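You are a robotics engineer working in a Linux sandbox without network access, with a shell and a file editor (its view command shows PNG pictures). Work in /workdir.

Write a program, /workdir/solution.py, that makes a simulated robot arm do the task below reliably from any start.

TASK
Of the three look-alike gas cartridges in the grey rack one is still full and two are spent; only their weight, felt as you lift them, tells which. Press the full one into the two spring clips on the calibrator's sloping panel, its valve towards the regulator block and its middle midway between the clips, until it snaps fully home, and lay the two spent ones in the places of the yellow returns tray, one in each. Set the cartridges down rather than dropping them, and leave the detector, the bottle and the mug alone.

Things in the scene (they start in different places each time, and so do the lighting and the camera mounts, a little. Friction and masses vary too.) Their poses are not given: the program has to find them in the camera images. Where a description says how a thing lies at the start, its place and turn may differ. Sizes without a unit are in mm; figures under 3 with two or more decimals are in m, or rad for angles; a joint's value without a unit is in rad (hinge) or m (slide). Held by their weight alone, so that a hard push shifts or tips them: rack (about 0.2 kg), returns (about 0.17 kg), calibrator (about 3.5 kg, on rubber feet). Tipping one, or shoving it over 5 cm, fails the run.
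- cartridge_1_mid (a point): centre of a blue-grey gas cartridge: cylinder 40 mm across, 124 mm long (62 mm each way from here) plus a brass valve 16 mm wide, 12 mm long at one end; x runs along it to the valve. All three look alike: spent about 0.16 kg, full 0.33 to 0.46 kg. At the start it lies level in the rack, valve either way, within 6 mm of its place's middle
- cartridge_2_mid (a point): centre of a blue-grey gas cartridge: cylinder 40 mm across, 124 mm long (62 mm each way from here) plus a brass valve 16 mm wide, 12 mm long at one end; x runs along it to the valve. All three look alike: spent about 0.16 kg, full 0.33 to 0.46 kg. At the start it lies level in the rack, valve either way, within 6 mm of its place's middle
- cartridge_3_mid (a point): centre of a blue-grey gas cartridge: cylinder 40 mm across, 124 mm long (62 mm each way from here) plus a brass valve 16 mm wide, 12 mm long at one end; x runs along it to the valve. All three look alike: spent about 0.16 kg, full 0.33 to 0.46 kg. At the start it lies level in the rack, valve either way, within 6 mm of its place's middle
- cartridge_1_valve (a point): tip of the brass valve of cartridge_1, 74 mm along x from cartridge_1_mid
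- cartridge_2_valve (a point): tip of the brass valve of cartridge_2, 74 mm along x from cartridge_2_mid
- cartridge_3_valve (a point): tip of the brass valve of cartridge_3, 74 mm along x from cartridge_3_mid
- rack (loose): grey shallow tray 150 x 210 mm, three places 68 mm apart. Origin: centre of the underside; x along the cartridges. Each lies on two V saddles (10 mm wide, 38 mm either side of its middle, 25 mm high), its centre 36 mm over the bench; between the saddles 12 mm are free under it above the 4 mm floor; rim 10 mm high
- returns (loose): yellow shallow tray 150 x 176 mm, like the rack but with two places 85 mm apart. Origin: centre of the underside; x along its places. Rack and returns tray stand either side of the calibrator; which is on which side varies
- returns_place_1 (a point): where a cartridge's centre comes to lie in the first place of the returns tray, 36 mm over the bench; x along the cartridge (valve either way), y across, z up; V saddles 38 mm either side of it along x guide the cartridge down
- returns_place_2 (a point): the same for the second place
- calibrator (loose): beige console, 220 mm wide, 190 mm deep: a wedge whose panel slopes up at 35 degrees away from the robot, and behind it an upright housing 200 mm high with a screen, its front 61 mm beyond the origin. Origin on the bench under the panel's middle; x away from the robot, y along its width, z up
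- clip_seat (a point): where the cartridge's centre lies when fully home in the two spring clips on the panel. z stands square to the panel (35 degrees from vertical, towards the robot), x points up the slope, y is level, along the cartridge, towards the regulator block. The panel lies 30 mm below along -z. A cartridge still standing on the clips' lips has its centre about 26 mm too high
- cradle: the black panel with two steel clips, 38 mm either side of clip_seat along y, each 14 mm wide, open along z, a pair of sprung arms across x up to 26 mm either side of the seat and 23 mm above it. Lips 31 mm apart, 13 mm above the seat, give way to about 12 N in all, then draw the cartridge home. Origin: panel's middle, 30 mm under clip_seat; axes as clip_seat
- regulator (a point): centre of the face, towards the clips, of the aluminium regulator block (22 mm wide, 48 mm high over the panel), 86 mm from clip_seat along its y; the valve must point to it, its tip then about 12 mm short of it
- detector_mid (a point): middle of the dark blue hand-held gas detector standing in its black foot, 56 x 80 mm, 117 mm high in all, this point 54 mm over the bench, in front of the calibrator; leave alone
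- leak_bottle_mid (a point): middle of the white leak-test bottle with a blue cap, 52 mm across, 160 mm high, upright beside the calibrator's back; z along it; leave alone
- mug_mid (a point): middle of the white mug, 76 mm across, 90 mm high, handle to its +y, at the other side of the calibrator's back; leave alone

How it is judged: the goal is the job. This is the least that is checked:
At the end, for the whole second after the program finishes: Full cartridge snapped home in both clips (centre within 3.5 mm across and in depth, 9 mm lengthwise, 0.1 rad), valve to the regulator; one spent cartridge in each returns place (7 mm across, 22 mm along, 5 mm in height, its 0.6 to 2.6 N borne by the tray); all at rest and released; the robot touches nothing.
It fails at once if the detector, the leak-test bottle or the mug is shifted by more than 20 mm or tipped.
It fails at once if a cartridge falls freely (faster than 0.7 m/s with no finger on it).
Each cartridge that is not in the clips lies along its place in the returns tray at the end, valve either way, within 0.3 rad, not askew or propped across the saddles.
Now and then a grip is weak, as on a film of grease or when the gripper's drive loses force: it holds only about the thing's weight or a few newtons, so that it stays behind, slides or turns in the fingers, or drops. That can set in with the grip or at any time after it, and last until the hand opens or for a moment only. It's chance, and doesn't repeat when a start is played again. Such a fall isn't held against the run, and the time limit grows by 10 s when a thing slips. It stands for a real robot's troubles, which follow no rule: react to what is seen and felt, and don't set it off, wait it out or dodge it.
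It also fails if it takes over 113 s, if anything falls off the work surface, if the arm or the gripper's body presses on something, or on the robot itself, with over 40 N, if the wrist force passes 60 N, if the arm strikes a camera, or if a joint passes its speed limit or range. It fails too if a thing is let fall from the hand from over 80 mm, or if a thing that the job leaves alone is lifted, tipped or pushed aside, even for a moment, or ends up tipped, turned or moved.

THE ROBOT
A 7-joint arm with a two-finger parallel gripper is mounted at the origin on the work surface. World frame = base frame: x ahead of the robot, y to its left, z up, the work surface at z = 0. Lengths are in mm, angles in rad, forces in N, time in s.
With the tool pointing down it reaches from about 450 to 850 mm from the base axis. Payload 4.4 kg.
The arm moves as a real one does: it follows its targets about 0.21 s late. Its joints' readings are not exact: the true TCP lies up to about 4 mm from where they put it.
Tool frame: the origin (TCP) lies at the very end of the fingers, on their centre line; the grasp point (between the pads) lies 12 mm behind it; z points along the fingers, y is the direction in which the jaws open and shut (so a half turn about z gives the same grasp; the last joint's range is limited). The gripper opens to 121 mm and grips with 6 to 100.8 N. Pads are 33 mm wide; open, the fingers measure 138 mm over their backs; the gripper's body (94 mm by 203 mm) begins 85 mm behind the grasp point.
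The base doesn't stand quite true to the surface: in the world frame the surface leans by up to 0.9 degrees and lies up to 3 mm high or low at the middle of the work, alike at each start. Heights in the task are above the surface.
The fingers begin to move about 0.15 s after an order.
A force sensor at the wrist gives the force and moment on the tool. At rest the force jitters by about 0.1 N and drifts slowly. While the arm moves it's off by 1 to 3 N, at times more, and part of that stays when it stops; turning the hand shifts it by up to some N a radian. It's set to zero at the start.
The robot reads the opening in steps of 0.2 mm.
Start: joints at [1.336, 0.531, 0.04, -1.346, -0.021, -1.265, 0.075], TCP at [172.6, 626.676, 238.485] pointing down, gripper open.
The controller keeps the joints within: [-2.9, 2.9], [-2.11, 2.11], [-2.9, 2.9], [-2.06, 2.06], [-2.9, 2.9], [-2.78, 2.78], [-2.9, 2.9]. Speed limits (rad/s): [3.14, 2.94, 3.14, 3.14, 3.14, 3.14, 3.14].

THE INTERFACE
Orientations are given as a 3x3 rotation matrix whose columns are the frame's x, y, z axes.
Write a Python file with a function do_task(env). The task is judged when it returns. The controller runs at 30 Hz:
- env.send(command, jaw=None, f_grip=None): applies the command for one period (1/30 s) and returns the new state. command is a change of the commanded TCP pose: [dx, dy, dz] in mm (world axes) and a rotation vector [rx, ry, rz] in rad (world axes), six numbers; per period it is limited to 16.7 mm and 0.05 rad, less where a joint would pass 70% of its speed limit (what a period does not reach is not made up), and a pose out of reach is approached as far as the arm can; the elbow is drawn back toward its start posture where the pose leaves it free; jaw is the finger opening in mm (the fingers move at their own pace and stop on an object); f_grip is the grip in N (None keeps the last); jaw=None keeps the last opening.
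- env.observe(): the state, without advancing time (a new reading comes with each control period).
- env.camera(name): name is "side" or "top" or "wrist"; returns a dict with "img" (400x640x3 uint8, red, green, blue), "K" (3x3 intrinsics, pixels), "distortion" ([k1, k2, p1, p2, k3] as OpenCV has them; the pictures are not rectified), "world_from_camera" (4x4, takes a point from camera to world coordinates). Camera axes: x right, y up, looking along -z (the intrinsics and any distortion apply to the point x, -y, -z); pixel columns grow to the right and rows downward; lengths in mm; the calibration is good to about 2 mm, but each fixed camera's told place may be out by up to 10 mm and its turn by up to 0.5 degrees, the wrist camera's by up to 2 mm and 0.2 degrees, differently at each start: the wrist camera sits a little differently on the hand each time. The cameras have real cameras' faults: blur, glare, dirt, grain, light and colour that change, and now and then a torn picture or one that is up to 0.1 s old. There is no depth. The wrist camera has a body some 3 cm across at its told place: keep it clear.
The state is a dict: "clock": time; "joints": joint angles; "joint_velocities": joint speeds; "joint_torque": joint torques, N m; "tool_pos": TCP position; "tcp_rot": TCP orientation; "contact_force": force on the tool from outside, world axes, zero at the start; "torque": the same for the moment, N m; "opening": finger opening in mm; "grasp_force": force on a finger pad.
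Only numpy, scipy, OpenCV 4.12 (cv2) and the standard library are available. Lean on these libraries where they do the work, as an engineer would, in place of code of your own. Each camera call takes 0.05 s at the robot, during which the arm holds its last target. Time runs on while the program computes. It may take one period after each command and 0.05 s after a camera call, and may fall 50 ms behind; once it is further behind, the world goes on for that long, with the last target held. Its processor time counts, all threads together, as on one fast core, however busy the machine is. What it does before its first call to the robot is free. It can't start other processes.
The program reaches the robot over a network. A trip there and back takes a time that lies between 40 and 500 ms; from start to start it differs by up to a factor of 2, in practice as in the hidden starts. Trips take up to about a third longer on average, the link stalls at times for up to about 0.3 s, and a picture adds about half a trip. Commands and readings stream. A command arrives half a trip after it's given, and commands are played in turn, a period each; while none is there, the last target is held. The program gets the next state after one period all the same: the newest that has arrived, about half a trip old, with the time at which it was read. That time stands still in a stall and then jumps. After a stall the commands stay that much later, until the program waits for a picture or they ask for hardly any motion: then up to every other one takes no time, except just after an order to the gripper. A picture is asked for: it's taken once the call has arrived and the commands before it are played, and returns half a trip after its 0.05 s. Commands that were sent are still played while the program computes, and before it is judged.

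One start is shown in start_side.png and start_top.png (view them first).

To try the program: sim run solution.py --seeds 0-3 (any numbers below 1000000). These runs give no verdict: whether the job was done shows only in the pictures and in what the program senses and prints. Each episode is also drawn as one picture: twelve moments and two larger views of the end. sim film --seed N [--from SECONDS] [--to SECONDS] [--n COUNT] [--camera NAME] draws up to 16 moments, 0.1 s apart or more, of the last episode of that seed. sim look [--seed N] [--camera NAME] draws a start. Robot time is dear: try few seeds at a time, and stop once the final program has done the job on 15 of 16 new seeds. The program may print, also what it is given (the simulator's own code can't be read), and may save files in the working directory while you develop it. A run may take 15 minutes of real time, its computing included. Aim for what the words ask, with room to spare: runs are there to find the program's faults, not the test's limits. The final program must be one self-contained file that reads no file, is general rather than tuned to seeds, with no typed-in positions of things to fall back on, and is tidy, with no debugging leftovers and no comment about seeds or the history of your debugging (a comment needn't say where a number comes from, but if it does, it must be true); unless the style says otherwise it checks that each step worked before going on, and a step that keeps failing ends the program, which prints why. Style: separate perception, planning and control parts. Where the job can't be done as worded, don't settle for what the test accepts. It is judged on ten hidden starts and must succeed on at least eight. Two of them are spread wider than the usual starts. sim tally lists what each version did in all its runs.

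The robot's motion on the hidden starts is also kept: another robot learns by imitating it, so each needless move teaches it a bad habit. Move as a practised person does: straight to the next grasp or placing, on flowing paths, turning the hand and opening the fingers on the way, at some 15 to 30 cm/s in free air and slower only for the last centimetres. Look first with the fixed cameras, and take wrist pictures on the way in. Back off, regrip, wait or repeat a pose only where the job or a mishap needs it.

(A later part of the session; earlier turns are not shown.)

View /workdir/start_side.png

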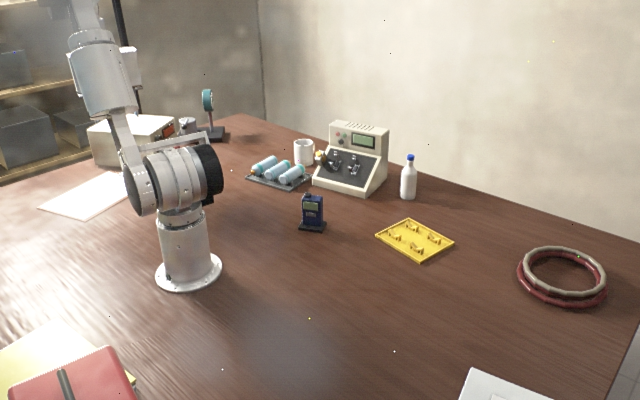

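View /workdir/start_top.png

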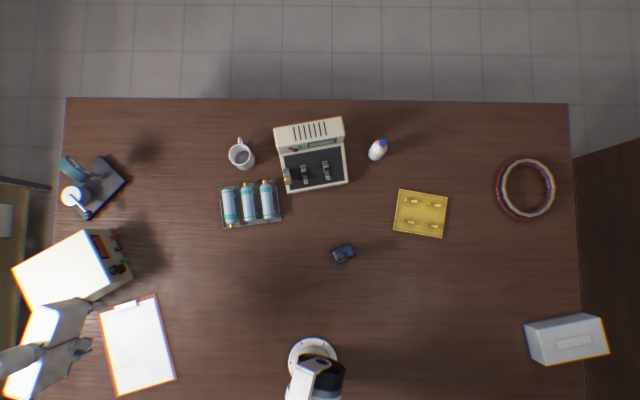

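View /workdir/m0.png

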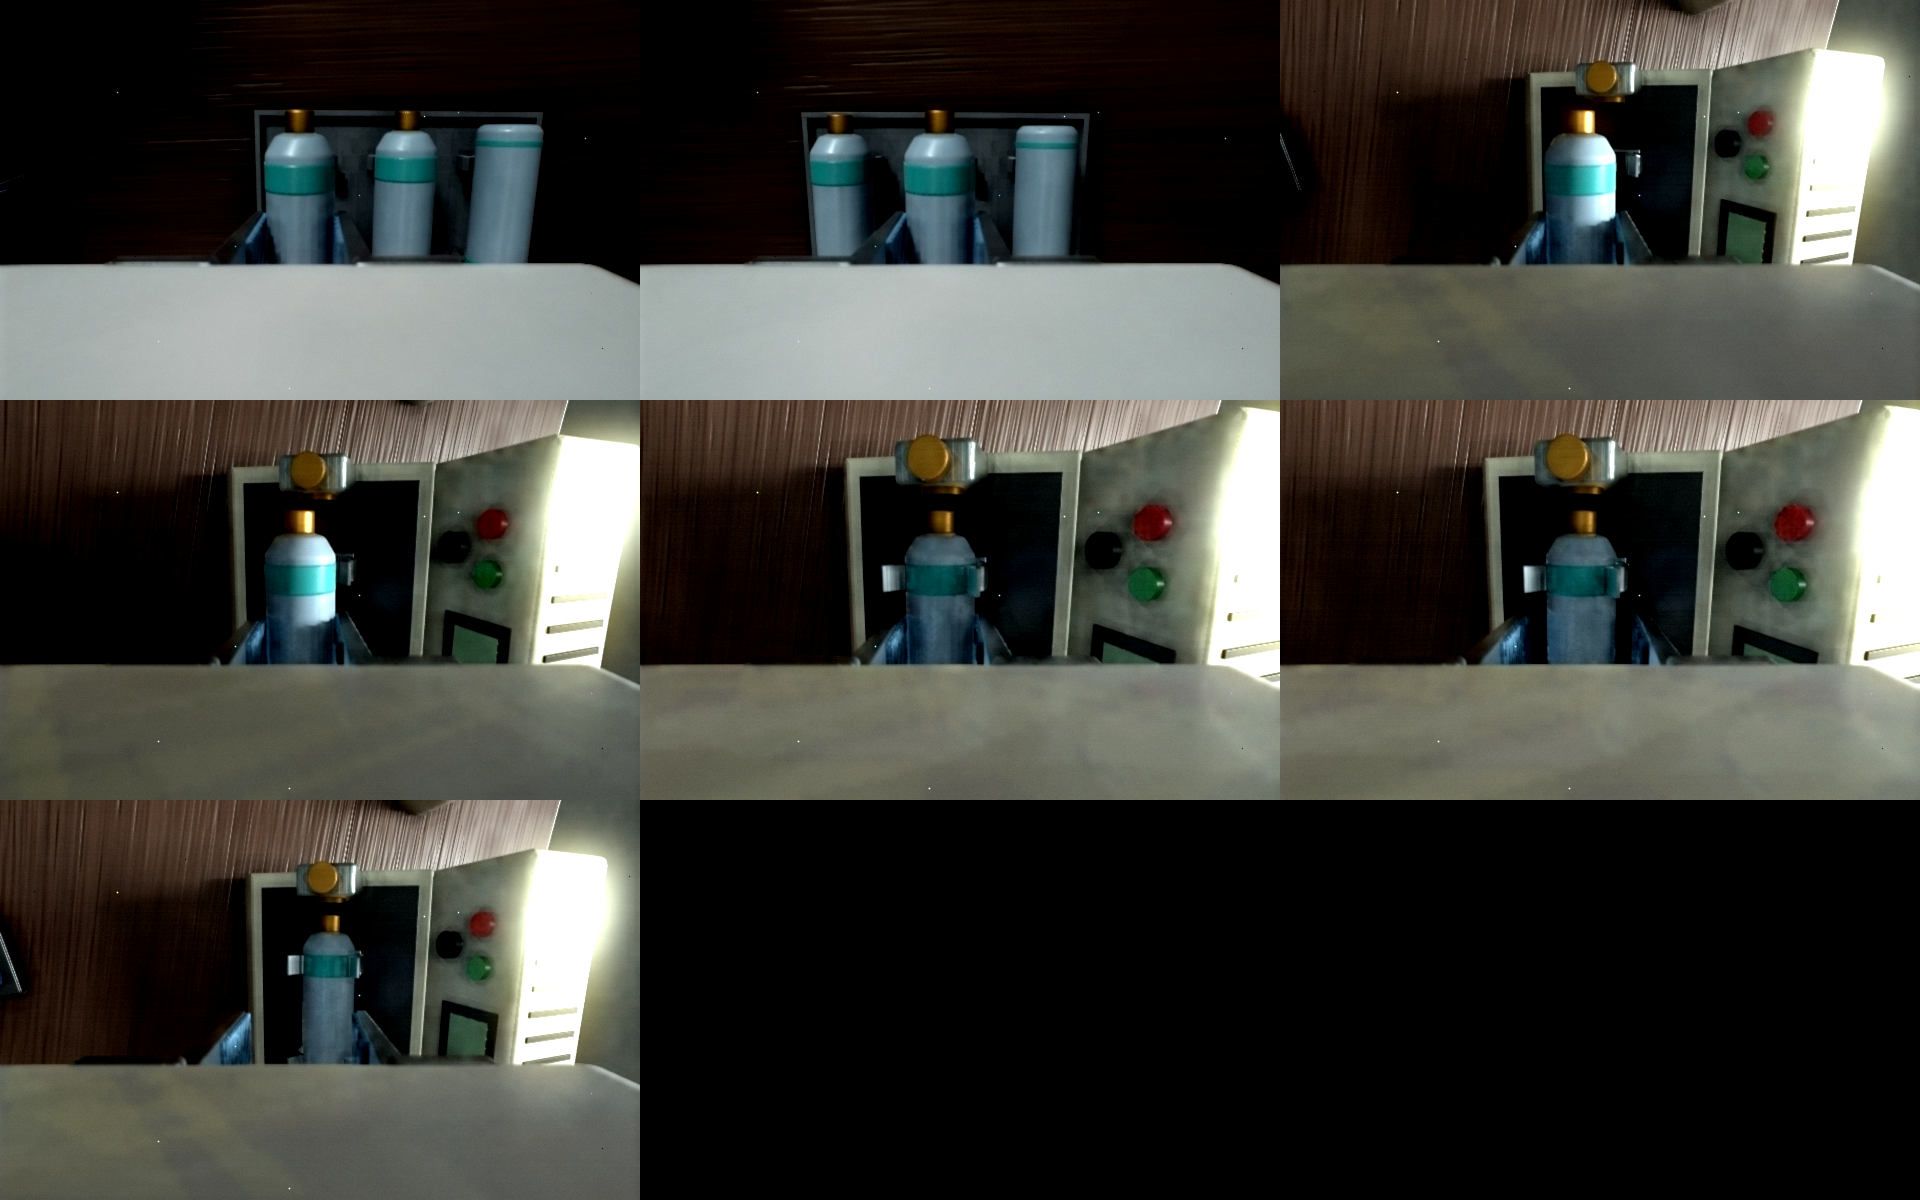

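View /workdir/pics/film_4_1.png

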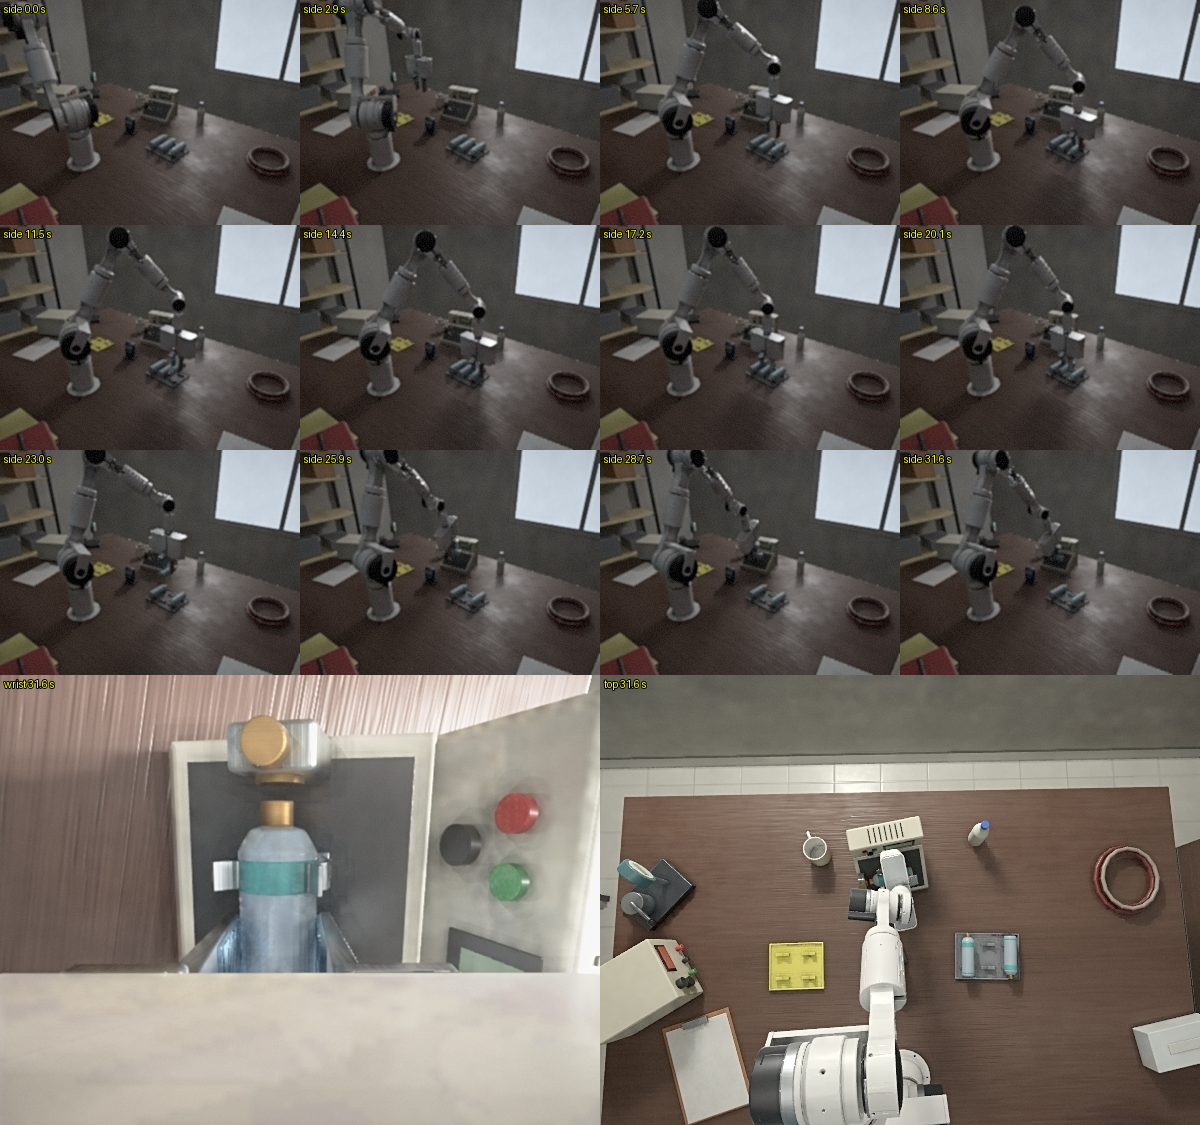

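```bash
cd /workdir; mkdir -p src; cat > src/a_head.py <<'E'
"""Weigh three gas cartridges, clip the full one into the calibrator, lay the spent ones in the tray.

Parts: PERCEPTION (pictures to poses), PLANNING (poses to grasps and paths), CONTROL (paths to
commands, force and grip sensing) and the JOB that strings them together.
Lengths are in mm, angles in rad, forces in N. A pose is a 4x4 matrix.
"""
from dataclasses import dataclass

import cv2
import numpy as np
from scipy.spatial.transform import Rotation

UP = np.array([0.0, 0.0, 1.0])

RADIUS = 20.0                  # of a cartridge
SADDLE_HEIGHT = 36.0           # of a cartridge's centre in the rack or the tray
RACK_PLACES = (-68.0, 0.0, 68.0)
TRAY_PLACES = (-42.5, 42.5)
PANEL_SLOPE = np.radians(35.0)
PANEL_HEIGHT = 70.0            # of the panel's middle
SEAT_OVER_PANEL = 30.0
LIPS_OVER_SEAT = 26.0          # of the centre of a cartridge that stands on the lips


class Failure(Exception):
    """The job cannot go on."""


class Mishap(Exception):
    """A step went wrong in a way that another try may put right."""


def pose(position=(0, 0, 0), rotvec=(0, 0, 0)):
    T = np.eye(4)
    T[:3, :3] = cv2.Rodrigues(np.array(rotvec, float))[0]
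    T[:3, 3] = position
    return T


def shifted(T, offset):
    """The pose T moved by a world offset."""
    return pose(offset) @ T


def apply(T, points):
    return np.asarray(points, float) @ T[:3, :3].T + T[:3, 3]


def unit(v):
    return v / np.linalg.norm(v, axis=-1, keepdims=True)


def heading(v):
    return np.arctan2(v[1], v[0])


def wrap(angle):
    return (angle + np.pi) % (2 * np.pi) - np.pi


inv = np.linalg.inv
END_FOR_END = pose(rotvec=(0, 0, np.pi))
PANEL = pose((0, 0, PANEL_HEIGHT), (0, -PANEL_SLOPE, 0))     # in the calibrator's frame
SEAT = PANEL @ pose((0, 0, SEAT_OVER_PANEL), (0, 0, np.pi / 2))   # x towards the regulator


E
cat > src/b_perc.py <<'E'
# ---------------------------------------------------------------------------------------------
# PERCEPTION
# ---------------------------------------------------------------------------------------------

# Colour cues (weights on red, green, blue) that rise from the outside to the inside of an edge.
LIGHT, YELLOW, BLUE, TEAL, BRASS = range(5)
CUES = np.array([[0.4, 0.4, 0.2], [0.0, 1.0, -1.0], [-0.5, 0.0, 1.1], [-1.0, 1.0, 0.0],
                 [1.0, 0.0, -1.0]], np.float32)
GOOD_MATCH = 0.45              # mean edge agreement (1 is perfect) below which a fit is refused
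HAND_HIDES_FROM_ROW = 252      # the gripper's body fills the wrist picture from here down


class View:
    """One calibrated picture, with the parts that the robot itself hides masked out."""

    def __init__(self, shot):
        self.image = cv2.medianBlur(shot["img"], 3).astype(np.float32)
        self.K, self.distortion = np.asarray(shot["K"]), np.asarray(shot["distortion"])
        optical = np.asarray(shot["world_from_camera"]) @ np.diag([1.0, -1.0, -1.0, 1.0])
        self.centre, self.from_world = optical[:3, 3], inv(optical)
        self.open = np.zeros(self.image.shape[:2], np.uint8)
        self.open[4:-4, 4:-4] = 1
        self._gradients = {}

    def project(self, points):
        """Pixels of world points; unlike cv2.projectPoints it spends no time on Jacobians."""
        p = apply(self.from_world, points)
        xy = np.clip(p[..., :2] / np.maximum(p[..., 2:], 1.0), -1.1, 1.1)
        x, y = xy[..., 0], xy[..., 1]
        k1, k2, p1, p2, k3 = self.distortion
        r2 = np.minimum(x * x + y * y, 1.2)
        gain = 1 + r2 * (k1 + r2 * (k2 + r2 * k3))
        u = x * gain + 2 * p1 * x * y + p2 * (r2 + 2 * x * x)
        v = y * gain + p1 * (r2 + 2 * y * y) + 2 * p2 * x * y
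        return np.stack([u, v], -1) * self.K[[0, 1], [0, 1]] + self.K[:2, 2]

    def hide(self, T, low, high):
        """Mask out a box that is given by two corners in the frame T."""
        corners = np.stack(np.meshgrid(*zip(low, high)), -1).reshape(-1, 3)
        hull = cv2.convexHull(self.project(apply(T, corners)).round().astype(np.int32))
        cv2.fillConvexPoly(self.open, hull, 0)

    def sees(self, pixels):
        return _sample(self.open, pixels[None], cv2.INTER_NEAREST)[0] > 0

    def gradient(self, cue):
        """Gradient of a cue, and the same scaled towards unit length where it is above the grain."""
        if cue not in self._gradients:
            smooth = cv2.GaussianBlur(cv2.transform(self.image, CUES[cue][None]), (0, 0), 1.0)
            gx, gy = (cv2.Sobel(smooth, cv2.CV_32F, 1 - i, i, scale=0.125) for i in (0, 1))
            size = cv2.magnitude(gx, gy)
            floor = 0.7 + 2.0 * float(np.median(size[:HAND_HIDES_FROM_ROW:4, ::4]))
            scale = self.open / np.sqrt(size * size + np.float32(floor ** 2))
            self._gradients[cue] = cv2.merge([gx, gy]), cv2.merge([gx * scale, gy * scale])
        return self._gradients[cue]


class WristView(View):
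    def __init__(self, shot, hand, opening):
        super().__init__(shot)
        self.hand = hand
        self.open[HAND_HIDES_FROM_ROW:] = 0
        for side in (-1, 1):
            self.hide(hand, (-19, side * (opening / 2 - 3), -95), (19, side * (opening / 2 + 12), 2))


def _sample(image, pixels, interpolation=cv2.INTER_LINEAR):
    return cv2.remap(image, pixels.astype(np.float32), None, interpolation)


# An outline is an array with one row for each sample of an edge, in the thing's own frame:
# point (3), direction along the edge (3), direction towards its inside (3), cue.

def _edge(start, end, inward, cue, step=4.0):
    start, end = np.array(start, float), np.array(end, float)
    n = max(2, int(np.linalg.norm(end - start) / step))
    points = np.linspace(start, end, 2 * n + 1)[1::2]
    return np.hstack([points, np.tile([*unit(end - start), *inward, cue], (n, 1))])


def _rectangle(x0, x1, y0, y1, z, cue, inward=1, step=4.0):
    return np.vstack([_edge((x0, y0, z), (x0, y1, z), (inward, 0, 0), cue, step),
                      _edge((x1, y0, z), (x1, y1, z), (-inward, 0, 0), cue, step),
                      _edge((x0, y0, z), (x1, y0, z), (0, inward, 0), cue, step),
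                      _edge((x0, y1, z), (x1, y1, z), (0, -inward, 0), cue, step)])


def _moved(T, outline):
    R = T[:3, :3].T
    return np.hstack([apply(T, outline[:, :3]), outline[:, 3:6] @ R, outline[:, 6:9] @ R,
                      outline[:, 9:]])


def _towards_eye(eye):
    """Unit vectors across a cartridge's axis: towards the eye, and square to that."""
    near = unit(eye * (0, 1, 1))
    return near, np.cross((1, 0, 0), near)


def _flanks(eye, x0, r0, x1, r1, cue, step=4.0):
    """The two silhouette lines of a piece of cylinder or cone around the x axis."""
    near, across = _towards_eye(eye)
    s = r0 / np.hypot(eye[1], eye[2])
    rims = [side * np.sqrt(1 - s * s) * across + s * near for side in (-1, 1)]
    return np.vstack([_edge(rim * r0 + (x0, 0, 0), rim * r1 + (x1, 0, 0), -rim, cue, step)
                      for rim in rims])


def _ring(eye, x, radius, inward, cue, n=9, far=False):
    """The near (or far) arc of a circle around the x axis."""
    near, across = _towards_eye(eye)
    a = np.linspace(-0.9, 0.9, n)[:, None] + np.pi * far
    return np.hstack([radius * (np.cos(a) * near + np.sin(a) * across) + (x, 0, 0),
                      np.cos(a) * across - np.sin(a) * near, np.tile([inward, 0, 0, cue], (n, 1))])


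def cartridge_outline(eye):
    """Body, shoulder, valve and the two teal bands (the wide one lies next to the valve)."""
    return np.vstack([
        _flanks(eye, -56, RADIUS, 46, RADIUS, BLUE), _flanks(eye, 50, 19, 61, 13, BLUE),
        _flanks(eye, 63, 8, 73, 8, BRASS, 3.0),
        _ring(eye, -62, 16, 1, BLUE, far=eye[0] < -62), _ring(eye, 62, 10, -1, BLUE, 5),
        _ring(eye, 74, 8, -1, BRASS, 4, far=eye[0] > 74),
        _ring(eye, 30, RADIUS, 1, TEAL), _ring(eye, 46, RADIUS, -1, TEAL),
        _ring(eye, -51, RADIUS, 1, TEAL, 7), _ring(eye, -47, RADIUS, -1, TEAL, 7)])


def rack_outline(eye):
    """The flanks of the three cartridges, and the rim at either end of them."""
    parts = [_edge((side * 75, -100, 10), (side * 75, 100, 10), (-side, 0, 0), BLUE, 10.0)
             for side in (-1, 1)]
    for y in RACK_PLACES:
        centre = np.array([0, y, SADDLE_HEIGHT])
        parts.append(_moved(pose(centre), _flanks(eye - centre, -46, RADIUS, 46, RADIUS, BLUE)))
    return np.vstack(parts)


def tray_outline(_eye):
    return _rectangle(-75, 75, -88, 88, 10, YELLOW)


def panel_outline(_eye):
    """The black panel in its beige border, but for the stretch behind the regulator."""
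    inner = _rectangle(-64.5, 64.5, -97, 97, 0, LIGHT, inward=-1, step=3.0)
    outer = _rectangle(-74.5, 74.5, -110, 110, 0, LIGHT, step=9.0)
    both = np.vstack([inner, outer[outer[:, 0] < 74]])
    return _moved(PANEL, both[(both[:, 1] < 96) | (np.abs(both[:, 0]) > 30)])


def calibrator_outline(eye):
    return np.vstack([panel_outline(eye), _rectangle(61, 129, -110, 110, 200, LIGHT, step=8.0)])


class _Projection:
    """An outline as one view shows it: pixels, inward normals, and how they move with the pose."""

    def __init__(self, view, outline, T):
        rows = outline(apply(inv(T), view.centre))
        points = rows[:, :3]
        probes = [np.zeros(3), rows[:, 3:6], rows[:, 6:9], *np.eye(3)]
        pixels = view.project(apply(T, np.stack([points + 0.1 * d for d in probes])))
        along, inward, *by_shift = (pixels[1:] - pixels[0]) / 0.1
        normal = unit(along[:, ::-1] * (1, -1) + 1e-9)
        normal *= np.sign(np.sum(normal * inward, 1))[:, None]
        by_shift = np.stack(by_shift, -1)
        by_turn = np.cross(points[:, None], by_shift)
        self.view, self.cue, self.pixels, self.normal = view, rows[:, 9], pixels[0], normal
        self.motion = np.concatenate([by_shift, by_turn], -1)
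        self.seen = view.sees(self.pixels)

    def response(self, offsets, scaled):
        """Gradient along each sample's normal at pixel offsets (samples x offsets x 2)."""
        result = np.zeros(offsets.shape[:2], np.float32)
        for cue in np.unique(self.cue):
            rows = self.cue == cue
            g = _sample(self.view.gradient(int(cue))[scaled], self.pixels[rows, None] + offsets[rows])
            result[rows] = g[..., 0] * self.normal[rows, :1] + g[..., 1] * self.normal[rows, 1:]
        return result

    def agreement(self):
        near = self.normal[:, None] * np.array([-0.7, 0.0, 0.7])[:, None]
        return self.response(near, scaled=True).max(1)[self.seen]

    def edge_offsets(self, reach):
        """Distance along each normal to the best edge within reach, and how far to trust it."""
        steps = np.arange(-reach - 0.5, reach + 0.6, 0.5)
        offsets = self.normal[:, None] * steps[:, None]
        profile = self.response(offsets, scaled=False)
        i = 1 + np.argmax((profile * np.exp(-0.5 * (steps / reach) ** 2))[:, 2:-2], 1) + 1
        rows = np.arange(len(i))
        i += np.argmax(profile[rows[:, None], i[:, None] + (-1, 0, 1)], 1) - 1
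        a, b, c = (profile[rows, i + k] for k in (-1, 0, 1))
        fraction = np.clip(0.5 * (c - a) / np.maximum(2 * b - a - c, 1e-6), -1, 1)
        trust = np.maximum(self.response(offsets, scaled=True)[rows, i], 0) ** 2
        return steps[i] + 0.5 * fraction, trust * self.seen


@dataclass
class Match:
    pose: np.ndarray
    agreement: float           # mean over the samples in view
    evidence: float            # the same as a sum, less what chance would give

    @property
    def good(self):
        return self.agreement > GOOD_MATCH and self.evidence > 4


def search_outline(view, outline, T, span, turns=(0.0,), step=2.0):
    """The best place for an outline on a grid of shifts (within span along x, y) and turns."""
    axes = [np.arange(-(s // step), s // step + 1) * step for s in span]
    shifts = np.stack(np.meshgrid(*axes), -1).reshape(-1, 2)
    best = (-np.inf, T)
    for turn in turns:
        turned = T @ pose(rotvec=(0, 0, turn))
        seen = _Projection(view, outline, turned)
        score = seen.response(shifts @ seen.motion[:, :, :2].transpose(0, 2, 1), scaled=True).sum(0)
        if score.max() > best[0]:
            best = score.max(), turned @ pose((*shifts[score.argmax()], 0))
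    return best[1]


def refine_outline(views, outline, T, freedom):
    """Robust least squares on the edges. freedom: prior spread of the 3 shifts and 3 turns."""
    prior = 1 / np.maximum(freedom, 1e-5) ** 2
    total = np.zeros(6)
    for reach in (4.0, 2.5, 1.5):
        seen = [_Projection(view, outline, T) for view in views]
        distance, trust = np.hstack([s.edge_offsets(reach) for s in seen])
        J = np.vstack([np.einsum("ni,nij->nj", s.normal, s.motion) for s in seen])
        delta = np.zeros(6)
        for _ in range(4):
            weight = trust / (1 + ((distance - J @ delta) / (0.4 * reach)) ** 2)
            delta = np.linalg.solve((J.T * weight) @ J + np.diag(prior),
                                    (J.T * weight) @ distance - prior * total)
        total += delta
        T = T @ pose(delta[:3], delta[3:])
    agreement = np.hstack([_Projection(view, outline, T).agreement() for view in views])
    return Match(T, agreement.sum() / max(len(agreement), 1), (agreement - 0.3).sum())


def match_standing(view, outline, T, span, height_spread):
    """Fit a thing that stands on the bench near the pose T."""
    T = search_outline(view, outline, T, (span, span), (-0.07, -0.035, 0.0, 0.035, 0.07))
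    return refine_outline([view], outline, T, (10, 10, height_spread, 0.003, 0.003, 0.05))


def match_cartridge(views, T, span, freedom, turns=(0.0,), either_way=False):
    """Fit a cartridge near the pose T; with either_way, also tell at which end its valve is."""
    starts = (T, T @ END_FOR_END) if either_way else (T,)
    matches = [refine_outline(views, cartridge_outline,
                              search_outline(views[-1], cartridge_outline, start, span, turns, 1.5),
                              freedom) for start in starts]
    return max(matches, key=lambda match: match.evidence)


class BenchMap:
    """A fixed camera's picture laid out on a level plane, for finding things anywhere on it."""

    CELL = 5.0
    X, Y = np.meshgrid(np.arange(0, 1000, CELL), np.arange(-850, 850, CELL), indexing="ij")

    def __init__(self, view, height):
        self.points = np.stack([self.X, self.Y, np.full_like(self.X, height)], -1)
        pixels = view.project(self.points)
        self.colour = _sample(view.image, pixels)
        self.open = _sample(view.open, pixels, cv2.INTER_NEAREST) > 0

    def channel(self, weights):
        return cv2.transform(self.colour, np.float32([weights]))

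    def within(self, T, low, high):
        local = apply(inv(T), self.points)[..., :2]
        return np.all((local > low) & (local < high), -1)

    def matches(self, weights, patches, turns, allowed, count, grain=6.0):
        """Level poses at which a pattern of rectangles (x0, x1, y0, y1, value) correlates best."""
        image = self.channel(weights)
        size = max(np.hypot(max(-p[0], p[1]), max(-p[2], p[3])) for p in patches)
        n = int(size / self.CELL) + 1
        x, y = np.mgrid[-n:n + 1, -n:n + 1] * self.CELL
        window = (2 * int(0.7 * n) + 1,) * 2
        spread = np.sqrt(np.abs(cv2.blur(image ** 2, window) - cv2.blur(image, window) ** 2))
        scores = []
        for turn in turns:
            u, v = x * np.cos(turn) + y * np.sin(turn), y * np.cos(turn) - x * np.sin(turn)
            kernel = np.full(x.shape, np.nan, np.float32)
            for x0, x1, y0, y1, value in patches:
                kernel[(u > x0) & (u < x1) & (v > y0) & (v < y1)] = value
            scores.append(cv2.filter2D(image, -1, np.nan_to_num(kernel - np.nanmean(kernel))))
        scores = np.array(scores)
        score = scores.max(0) / (spread + grain) * (allowed & self.open)
        found = []
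        for _ in range(count):
            i, j = np.unravel_index(score.argmax(), score.shape)
            found.append(pose((self.X[i, j], self.Y[i, j], 0), (0, 0, turns[scores[:, i, j].argmax()])))
            cv2.circle(score, (int(j), int(i)), int(35 / self.CELL), 0, -1)
        return found

    def blob(self, weights, allowed):
        """Where the channel stands out most from its surroundings, on the scale of a mug."""
        image = self.channel(weights)
        contrast = (cv2.GaussianBlur(image, (0, 0), 18 / self.CELL)
                    - cv2.GaussianBlur(image, (0, 0), 45 / self.CELL))
        return self.points.reshape(-1, 3)[np.where(allowed, contrast, -np.inf).argmax(), :2]


@dataclass
class Scene:
    rack: np.ndarray
    tray: np.ndarray
    calibrator: np.ndarray
    bystanders: list           # (xy, radius, height) of the things to leave alone


def survey(view):
    """Find everything in the top camera's picture, to within that camera's calibration."""
    low, high = BenchMap(view, 25.0), BenchMap(view, PANEL_HEIGHT)
    reach = np.hypot(low.X, low.Y)
    allowed = (reach > 300) & (reach < 900) & (low.X > 200)
    half_turn = np.arange(-np.pi / 2, np.pi / 2, np.pi / 24)

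    def best(name, outline, guesses):
        matches = [match_standing(view, outline, T, 12, 0.0) for T in guesses]
        match = max(matches, key=lambda m: m.agreement)
        if match.agreement < 0.35:
            raise Mishap(f"the top camera does not show the {name}")
        return match.pose

    tray = best("returns tray", tray_outline, low.matches(
        (0, 1, -1), [(-95, 95, -108, 108, 0), (-75, 75, -88, 88, 1)], half_turn, allowed, 1, 30))
    rack = best("rack", rack_outline, low.matches(
        (-0.6, 0.5, 0.6), [(-90, 90, -112, 112, 0)] + [(-60, 60, y - 19, y + 19, 1) for y in RACK_PLACES],
        half_turn, allowed, 2))
    calibrator = best("calibrator", calibrator_outline, high.matches(
        (0.4, 0.4, 0.2), [(-80, 150, -130, 130, 0.2), (-64, 70, -110, 110, 1), (-53, 53, -97, 97, 0),
                          (100, 150, -110, 110, 1)], half_turn[6:19], allowed, 2))

    free = ~(high.within(rack, (-100, -130), (100, 130)) | high.within(tray, (-90, -100), (90, 100)))
    detector = high.blob((-1, 0, 0.85), free & high.within(calibrator, (-400, -220), (-110, 220)))
    bystanders = [(detector, 55.0, 117.0)]
    for y0, y1 in ((150, 400), (-400, -150)):    # the mug is given the bottle's height
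        beside = free & high.within(calibrator, (-40, y0), (190, y1))
        bystanders.append((high.blob((0, 0.3, 0.7), beside), 50.0, 160.0))
    return Scene(rack, tray, calibrator, bystanders)


E
for s in $(seq 24 47); do p=$(sim look --seed $s --camera top | awk '{print $2}'); cp $p looks/top_$s.png; done
cd dev; cat > t1.py <<'E'
import pickle,glob,time,sys
exec(open('../src/a_head.py').read()+open('../src/b_perc.py').read())
np.set_printoptions(precision=2,suppress=True,linewidth=160)
cv2.setNumThreads(1)
def draw(im,v,outline,T,col=(0,0,255),s=1):
    p=_Projection(v,outline,T)
    for q,ok in zip(p.pixels,p.seen):
        if ok: cv2.circle(im,tuple(int(a) for a in (q+.5)*s),0 if s<2 else 1,col,-1)
if __name__=='__main__':
  c=dict(pickle.load(open(sorted(glob.glob('../data/cap*'))[0],'rb'))['top']); ims=[]
  for i in range(48):
    im=cv2.imread(f'../looks/top_{i}.png'); c['img']=im[...,::-1].copy(); t=time.process_time(); v=View(c)
    try: sc=survey(v)
    except Mishap as e: print(i,e); ims.append(im[80:320,150:490]); continue
    t=time.process_time()-t; o=[]
    for ol,T in ((tray_outline,sc.tray),(rack_outline,sc.rack),(calibrator_outline,sc.calibrator)):
        draw(im,v,ol,T); o+=[T[0,3],T[1,3],heading(T[:,0]),_Projection(v,ol,T).agreement().mean()]
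    for xy,r,h in sc.bystanders: cv2.circle(im,tuple(int(a) for a in v.project(np.r_[xy,70])),15,(0,255,0))
    print(i,'%.2f'%t,np.array(o)); ims.append(im[80:320,150:490])
  for k in range(2): cv2.imwrite(f'../m{k}.png',np.vstack([np.hstack(ims[k*24+r*6:k*24+r*6+6]) for r in range(4)]))
E
python3 t1.py
```

View /workdir/m0.png

View /workdir/m1.png

```text
0 3.13 [ 482.76  250.47   -0.22    0.99  452.76 -371.07    0.07    0.99  653.82    6.53   -0.21    0.98]
1 2.40 [ 348.67  354.26    0.      0.99  370.31 -266.47   -0.04    0.98  638.28   36.6     0.18    0.97]
2 2.15 [ 482.29  264.96   -0.18    0.98  434.92 -344.47   -0.22    0.98  625.23    6.57   -0.21    0.98]
3 1.93 [ 455.3   320.3    -0.04    0.99  479.83 -298.68   -0.19    0.99  628.63  -26.33   -0.01    0.98]
4 1.97 [ 454.44  377.86   -0.05    0.98  453.59 -224.95   -0.15    0.99  662.68   -2.73   -0.2     0.98]
5 1.98 [ 497.38 -232.11   -0.12    0.99  503.64  369.48   -0.19    0.98  671.3    30.61   -0.1     0.98]
6 2.07 [ 429.66 -305.42    0.11    0.98  474.33  322.31   -0.1     0.95  637.5     9.17   -0.08    0.98]
7 1.98 [ 519.03  357.32   -0.14    0.99  529.4  -271.75    0.09    0.99  651.82    8.86   -0.15    0.98]
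8 2.02 [ 337.82 -300.75   -0.14    0.99  427.58  306.77   -0.1     0.98  632.72   44.24    0.06    0.98]
9 1.97 [ 474.53 -270.55   -0.17    0.98  526.7   353.28    0.17    0.98  663.54    4.9     0.12    0.98]
10 2.16 [ 511.68  268.72   -0.11    0.99  476.15 -316.14    0.08    0.99  693.73    1.63   -0.2     0.98]
11 1.98 [ 465.85 -249.79   -0.01    0.99  410.46  367.41   -0.17    0.93  609.23   -1.74   -0.2     0.97]
12 2.26 [ 471.69  371.92   -0.01    0.99  498.48 -229.23   -0.18    0.98  625.07   39.38   -0.16    0.98]
13 2.02 [ 388.99  398.18    0.12    0.98  449.82 -211.3    -0.21    0.97  673.17   25.94   -0.1     0.98]
14 2.33 [ 410.72 -184.     -0.22    0.99  449.28  430.22    0.06    0.98  684.95    7.43    0.1     0.98]
15 2.02 [ 450.59 -239.74    0.1     0.99  481.09  350.67   -0.09    0.99  665.68    8.75   -0.22    0.98]
16 1.97 [ 473.75  317.04    0.08    0.98  427.97 -272.9     0.14    0.98  633.12   -5.66   -0.05    0.98]
17 2.67 [ 583.05 -348.1    -0.      0.99  564.17  281.05    0.01    0.98  672.92  -27.64   -0.09    0.98]
18 1.97 [ 509.26 -337.79    0.05    0.99  576.8   283.94   -0.01    0.98  655.24    5.7    -0.21    0.98]
19 2.10 [ 485.98 -187.72   -0.05    0.99  496.3   418.64    0.      0.96  629.23   43.53   -0.2     0.98]
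20 2.12 [ 437.91 -268.83   -0.11    0.99  426.96  333.11    0.18    0.97  637.72   21.68   -0.02    0.98]
21 1.89 [ 458.75 -347.95    0.06    0.99  434.76  277.34   -0.14    0.99  652.54   33.38   -0.18    0.98]
22 2.48 [ 441.87 -321.68   -0.17    0.98  481.97  314.      0.12    0.97  635.58  -20.36    0.06    0.98]
23 2.02 [ 467.18  304.12   -0.1     0.99  447.58 -310.63   -0.15    0.98  670.5    12.71   -0.2     0.98]
24 1.90 [ 444.    349.07   -0.08    0.99  432.41 -259.5    -0.21    0.98  625.19  -15.5    -0.04    0.98]
25 2.01 [ 411.81  209.95    0.17    0.98  425.36 -393.89    0.11    0.98  634.92  -10.03   -0.04    0.97]
26 2.25 [ 428.1  -297.05   -0.11    0.99  473.86  317.43   -0.17    0.98  645.37  -12.6     0.04    0.98]
27 2.09 [ 457.39  326.72   -0.17    0.99  383.17 -275.08   -0.16    0.98  673.7   -16.5    -0.11    0.98]
28 2.33 [ 397.81  230.63    0.1     0.98  419.09 -367.57    0.16    0.98  651.78   14.25   -0.21    0.98]
29 2.30 [ 392.98  194.26    0.05    0.99  385.37 -421.3    -0.06    0.99  609.37   -7.13   -0.08    0.98]
30 2.30 [ 404.94 -306.29    0.07    0.99  431.79  322.6    -0.14    0.98  612.57   10.97    0.05    0.97]
31 2.21 [ 483.55  376.74    0.15    0.98  483.45 -228.93   -0.17    0.97  656.92    0.71   -0.06    0.98]
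32 2.45 [ 609.46 -347.19    0.02    0.99  594.77  286.93    0.07    0.99  637.93   19.11   -0.06    0.98]
33 2.47 [ 505.85  396.99   -0.22    0.99  449.71 -219.62   -0.03    0.98  658.82   -2.92   -0.14    0.98]
34 2.38 [ 514.38 -323.47    0.03    0.99  535.93  278.28    0.13    0.98  605.85   26.81    0.02    0.98]
35 2.47 [ 591.98 -338.41   -0.13    0.99  534.93  264.56    0.17    0.99  627.57    1.93    0.18    0.98]
36 2.28 [ 439.9   330.42   -0.07    0.99  386.74 -293.81    0.11    0.99  626.29   21.69   -0.08    0.98]
37 2.11 [ 556.98  375.89    0.08    0.99  543.87 -252.8    -0.17    0.99  647.85   -0.4     0.08    0.98]
38 2.02 [ 441.26 -243.72   -0.21    0.99  504.06  357.16   -0.03    0.98  660.95  -21.49    0.02    0.98]
39 2.18 [ 477.16 -239.17    0.05    0.98  455.94  372.59   -0.11    0.99  642.56   21.41   -0.09    0.98]
40 2.05 [ 504.5  -359.54   -0.17    0.99  516.9   258.77   -0.07    0.99  647.66    3.94   -0.18    0.98]
41 2.01 [ 430.16 -317.12    0.13    0.99  484.12  298.93    0.02    0.98  692.42   23.89    0.11    0.98]
42 2.06 [ 479.14  372.71    0.13    0.99  453.22 -258.44    0.07    0.98  678.66   16.14    0.02    0.98]
43 2.08 [ 463.55  247.06    0.13    0.99  428.4  -369.28   -0.13    0.98  659.99  -16.62    0.11    0.98]
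44 2.16 [ 408.64  309.     -0.03    0.99  455.02 -308.5    -0.06    0.99  609.87   -1.05    0.2     0.98]
45 2.42 [ 477.25 -330.06    0.12    0.99  496.6   295.02    0.02    0.99  654.17   -3.22    0.11    0.98]
46 2.32 [ 476.44  285.33   -0.      0.99  438.12 -309.07    0.1     0.99  693.3   -13.17    0.04    0.98]
47 2.39 [ 457.68  373.78    0.13    0.98  425.25 -249.81    0.14    0.98  675.17   18.92   -0.15    0.98]
```

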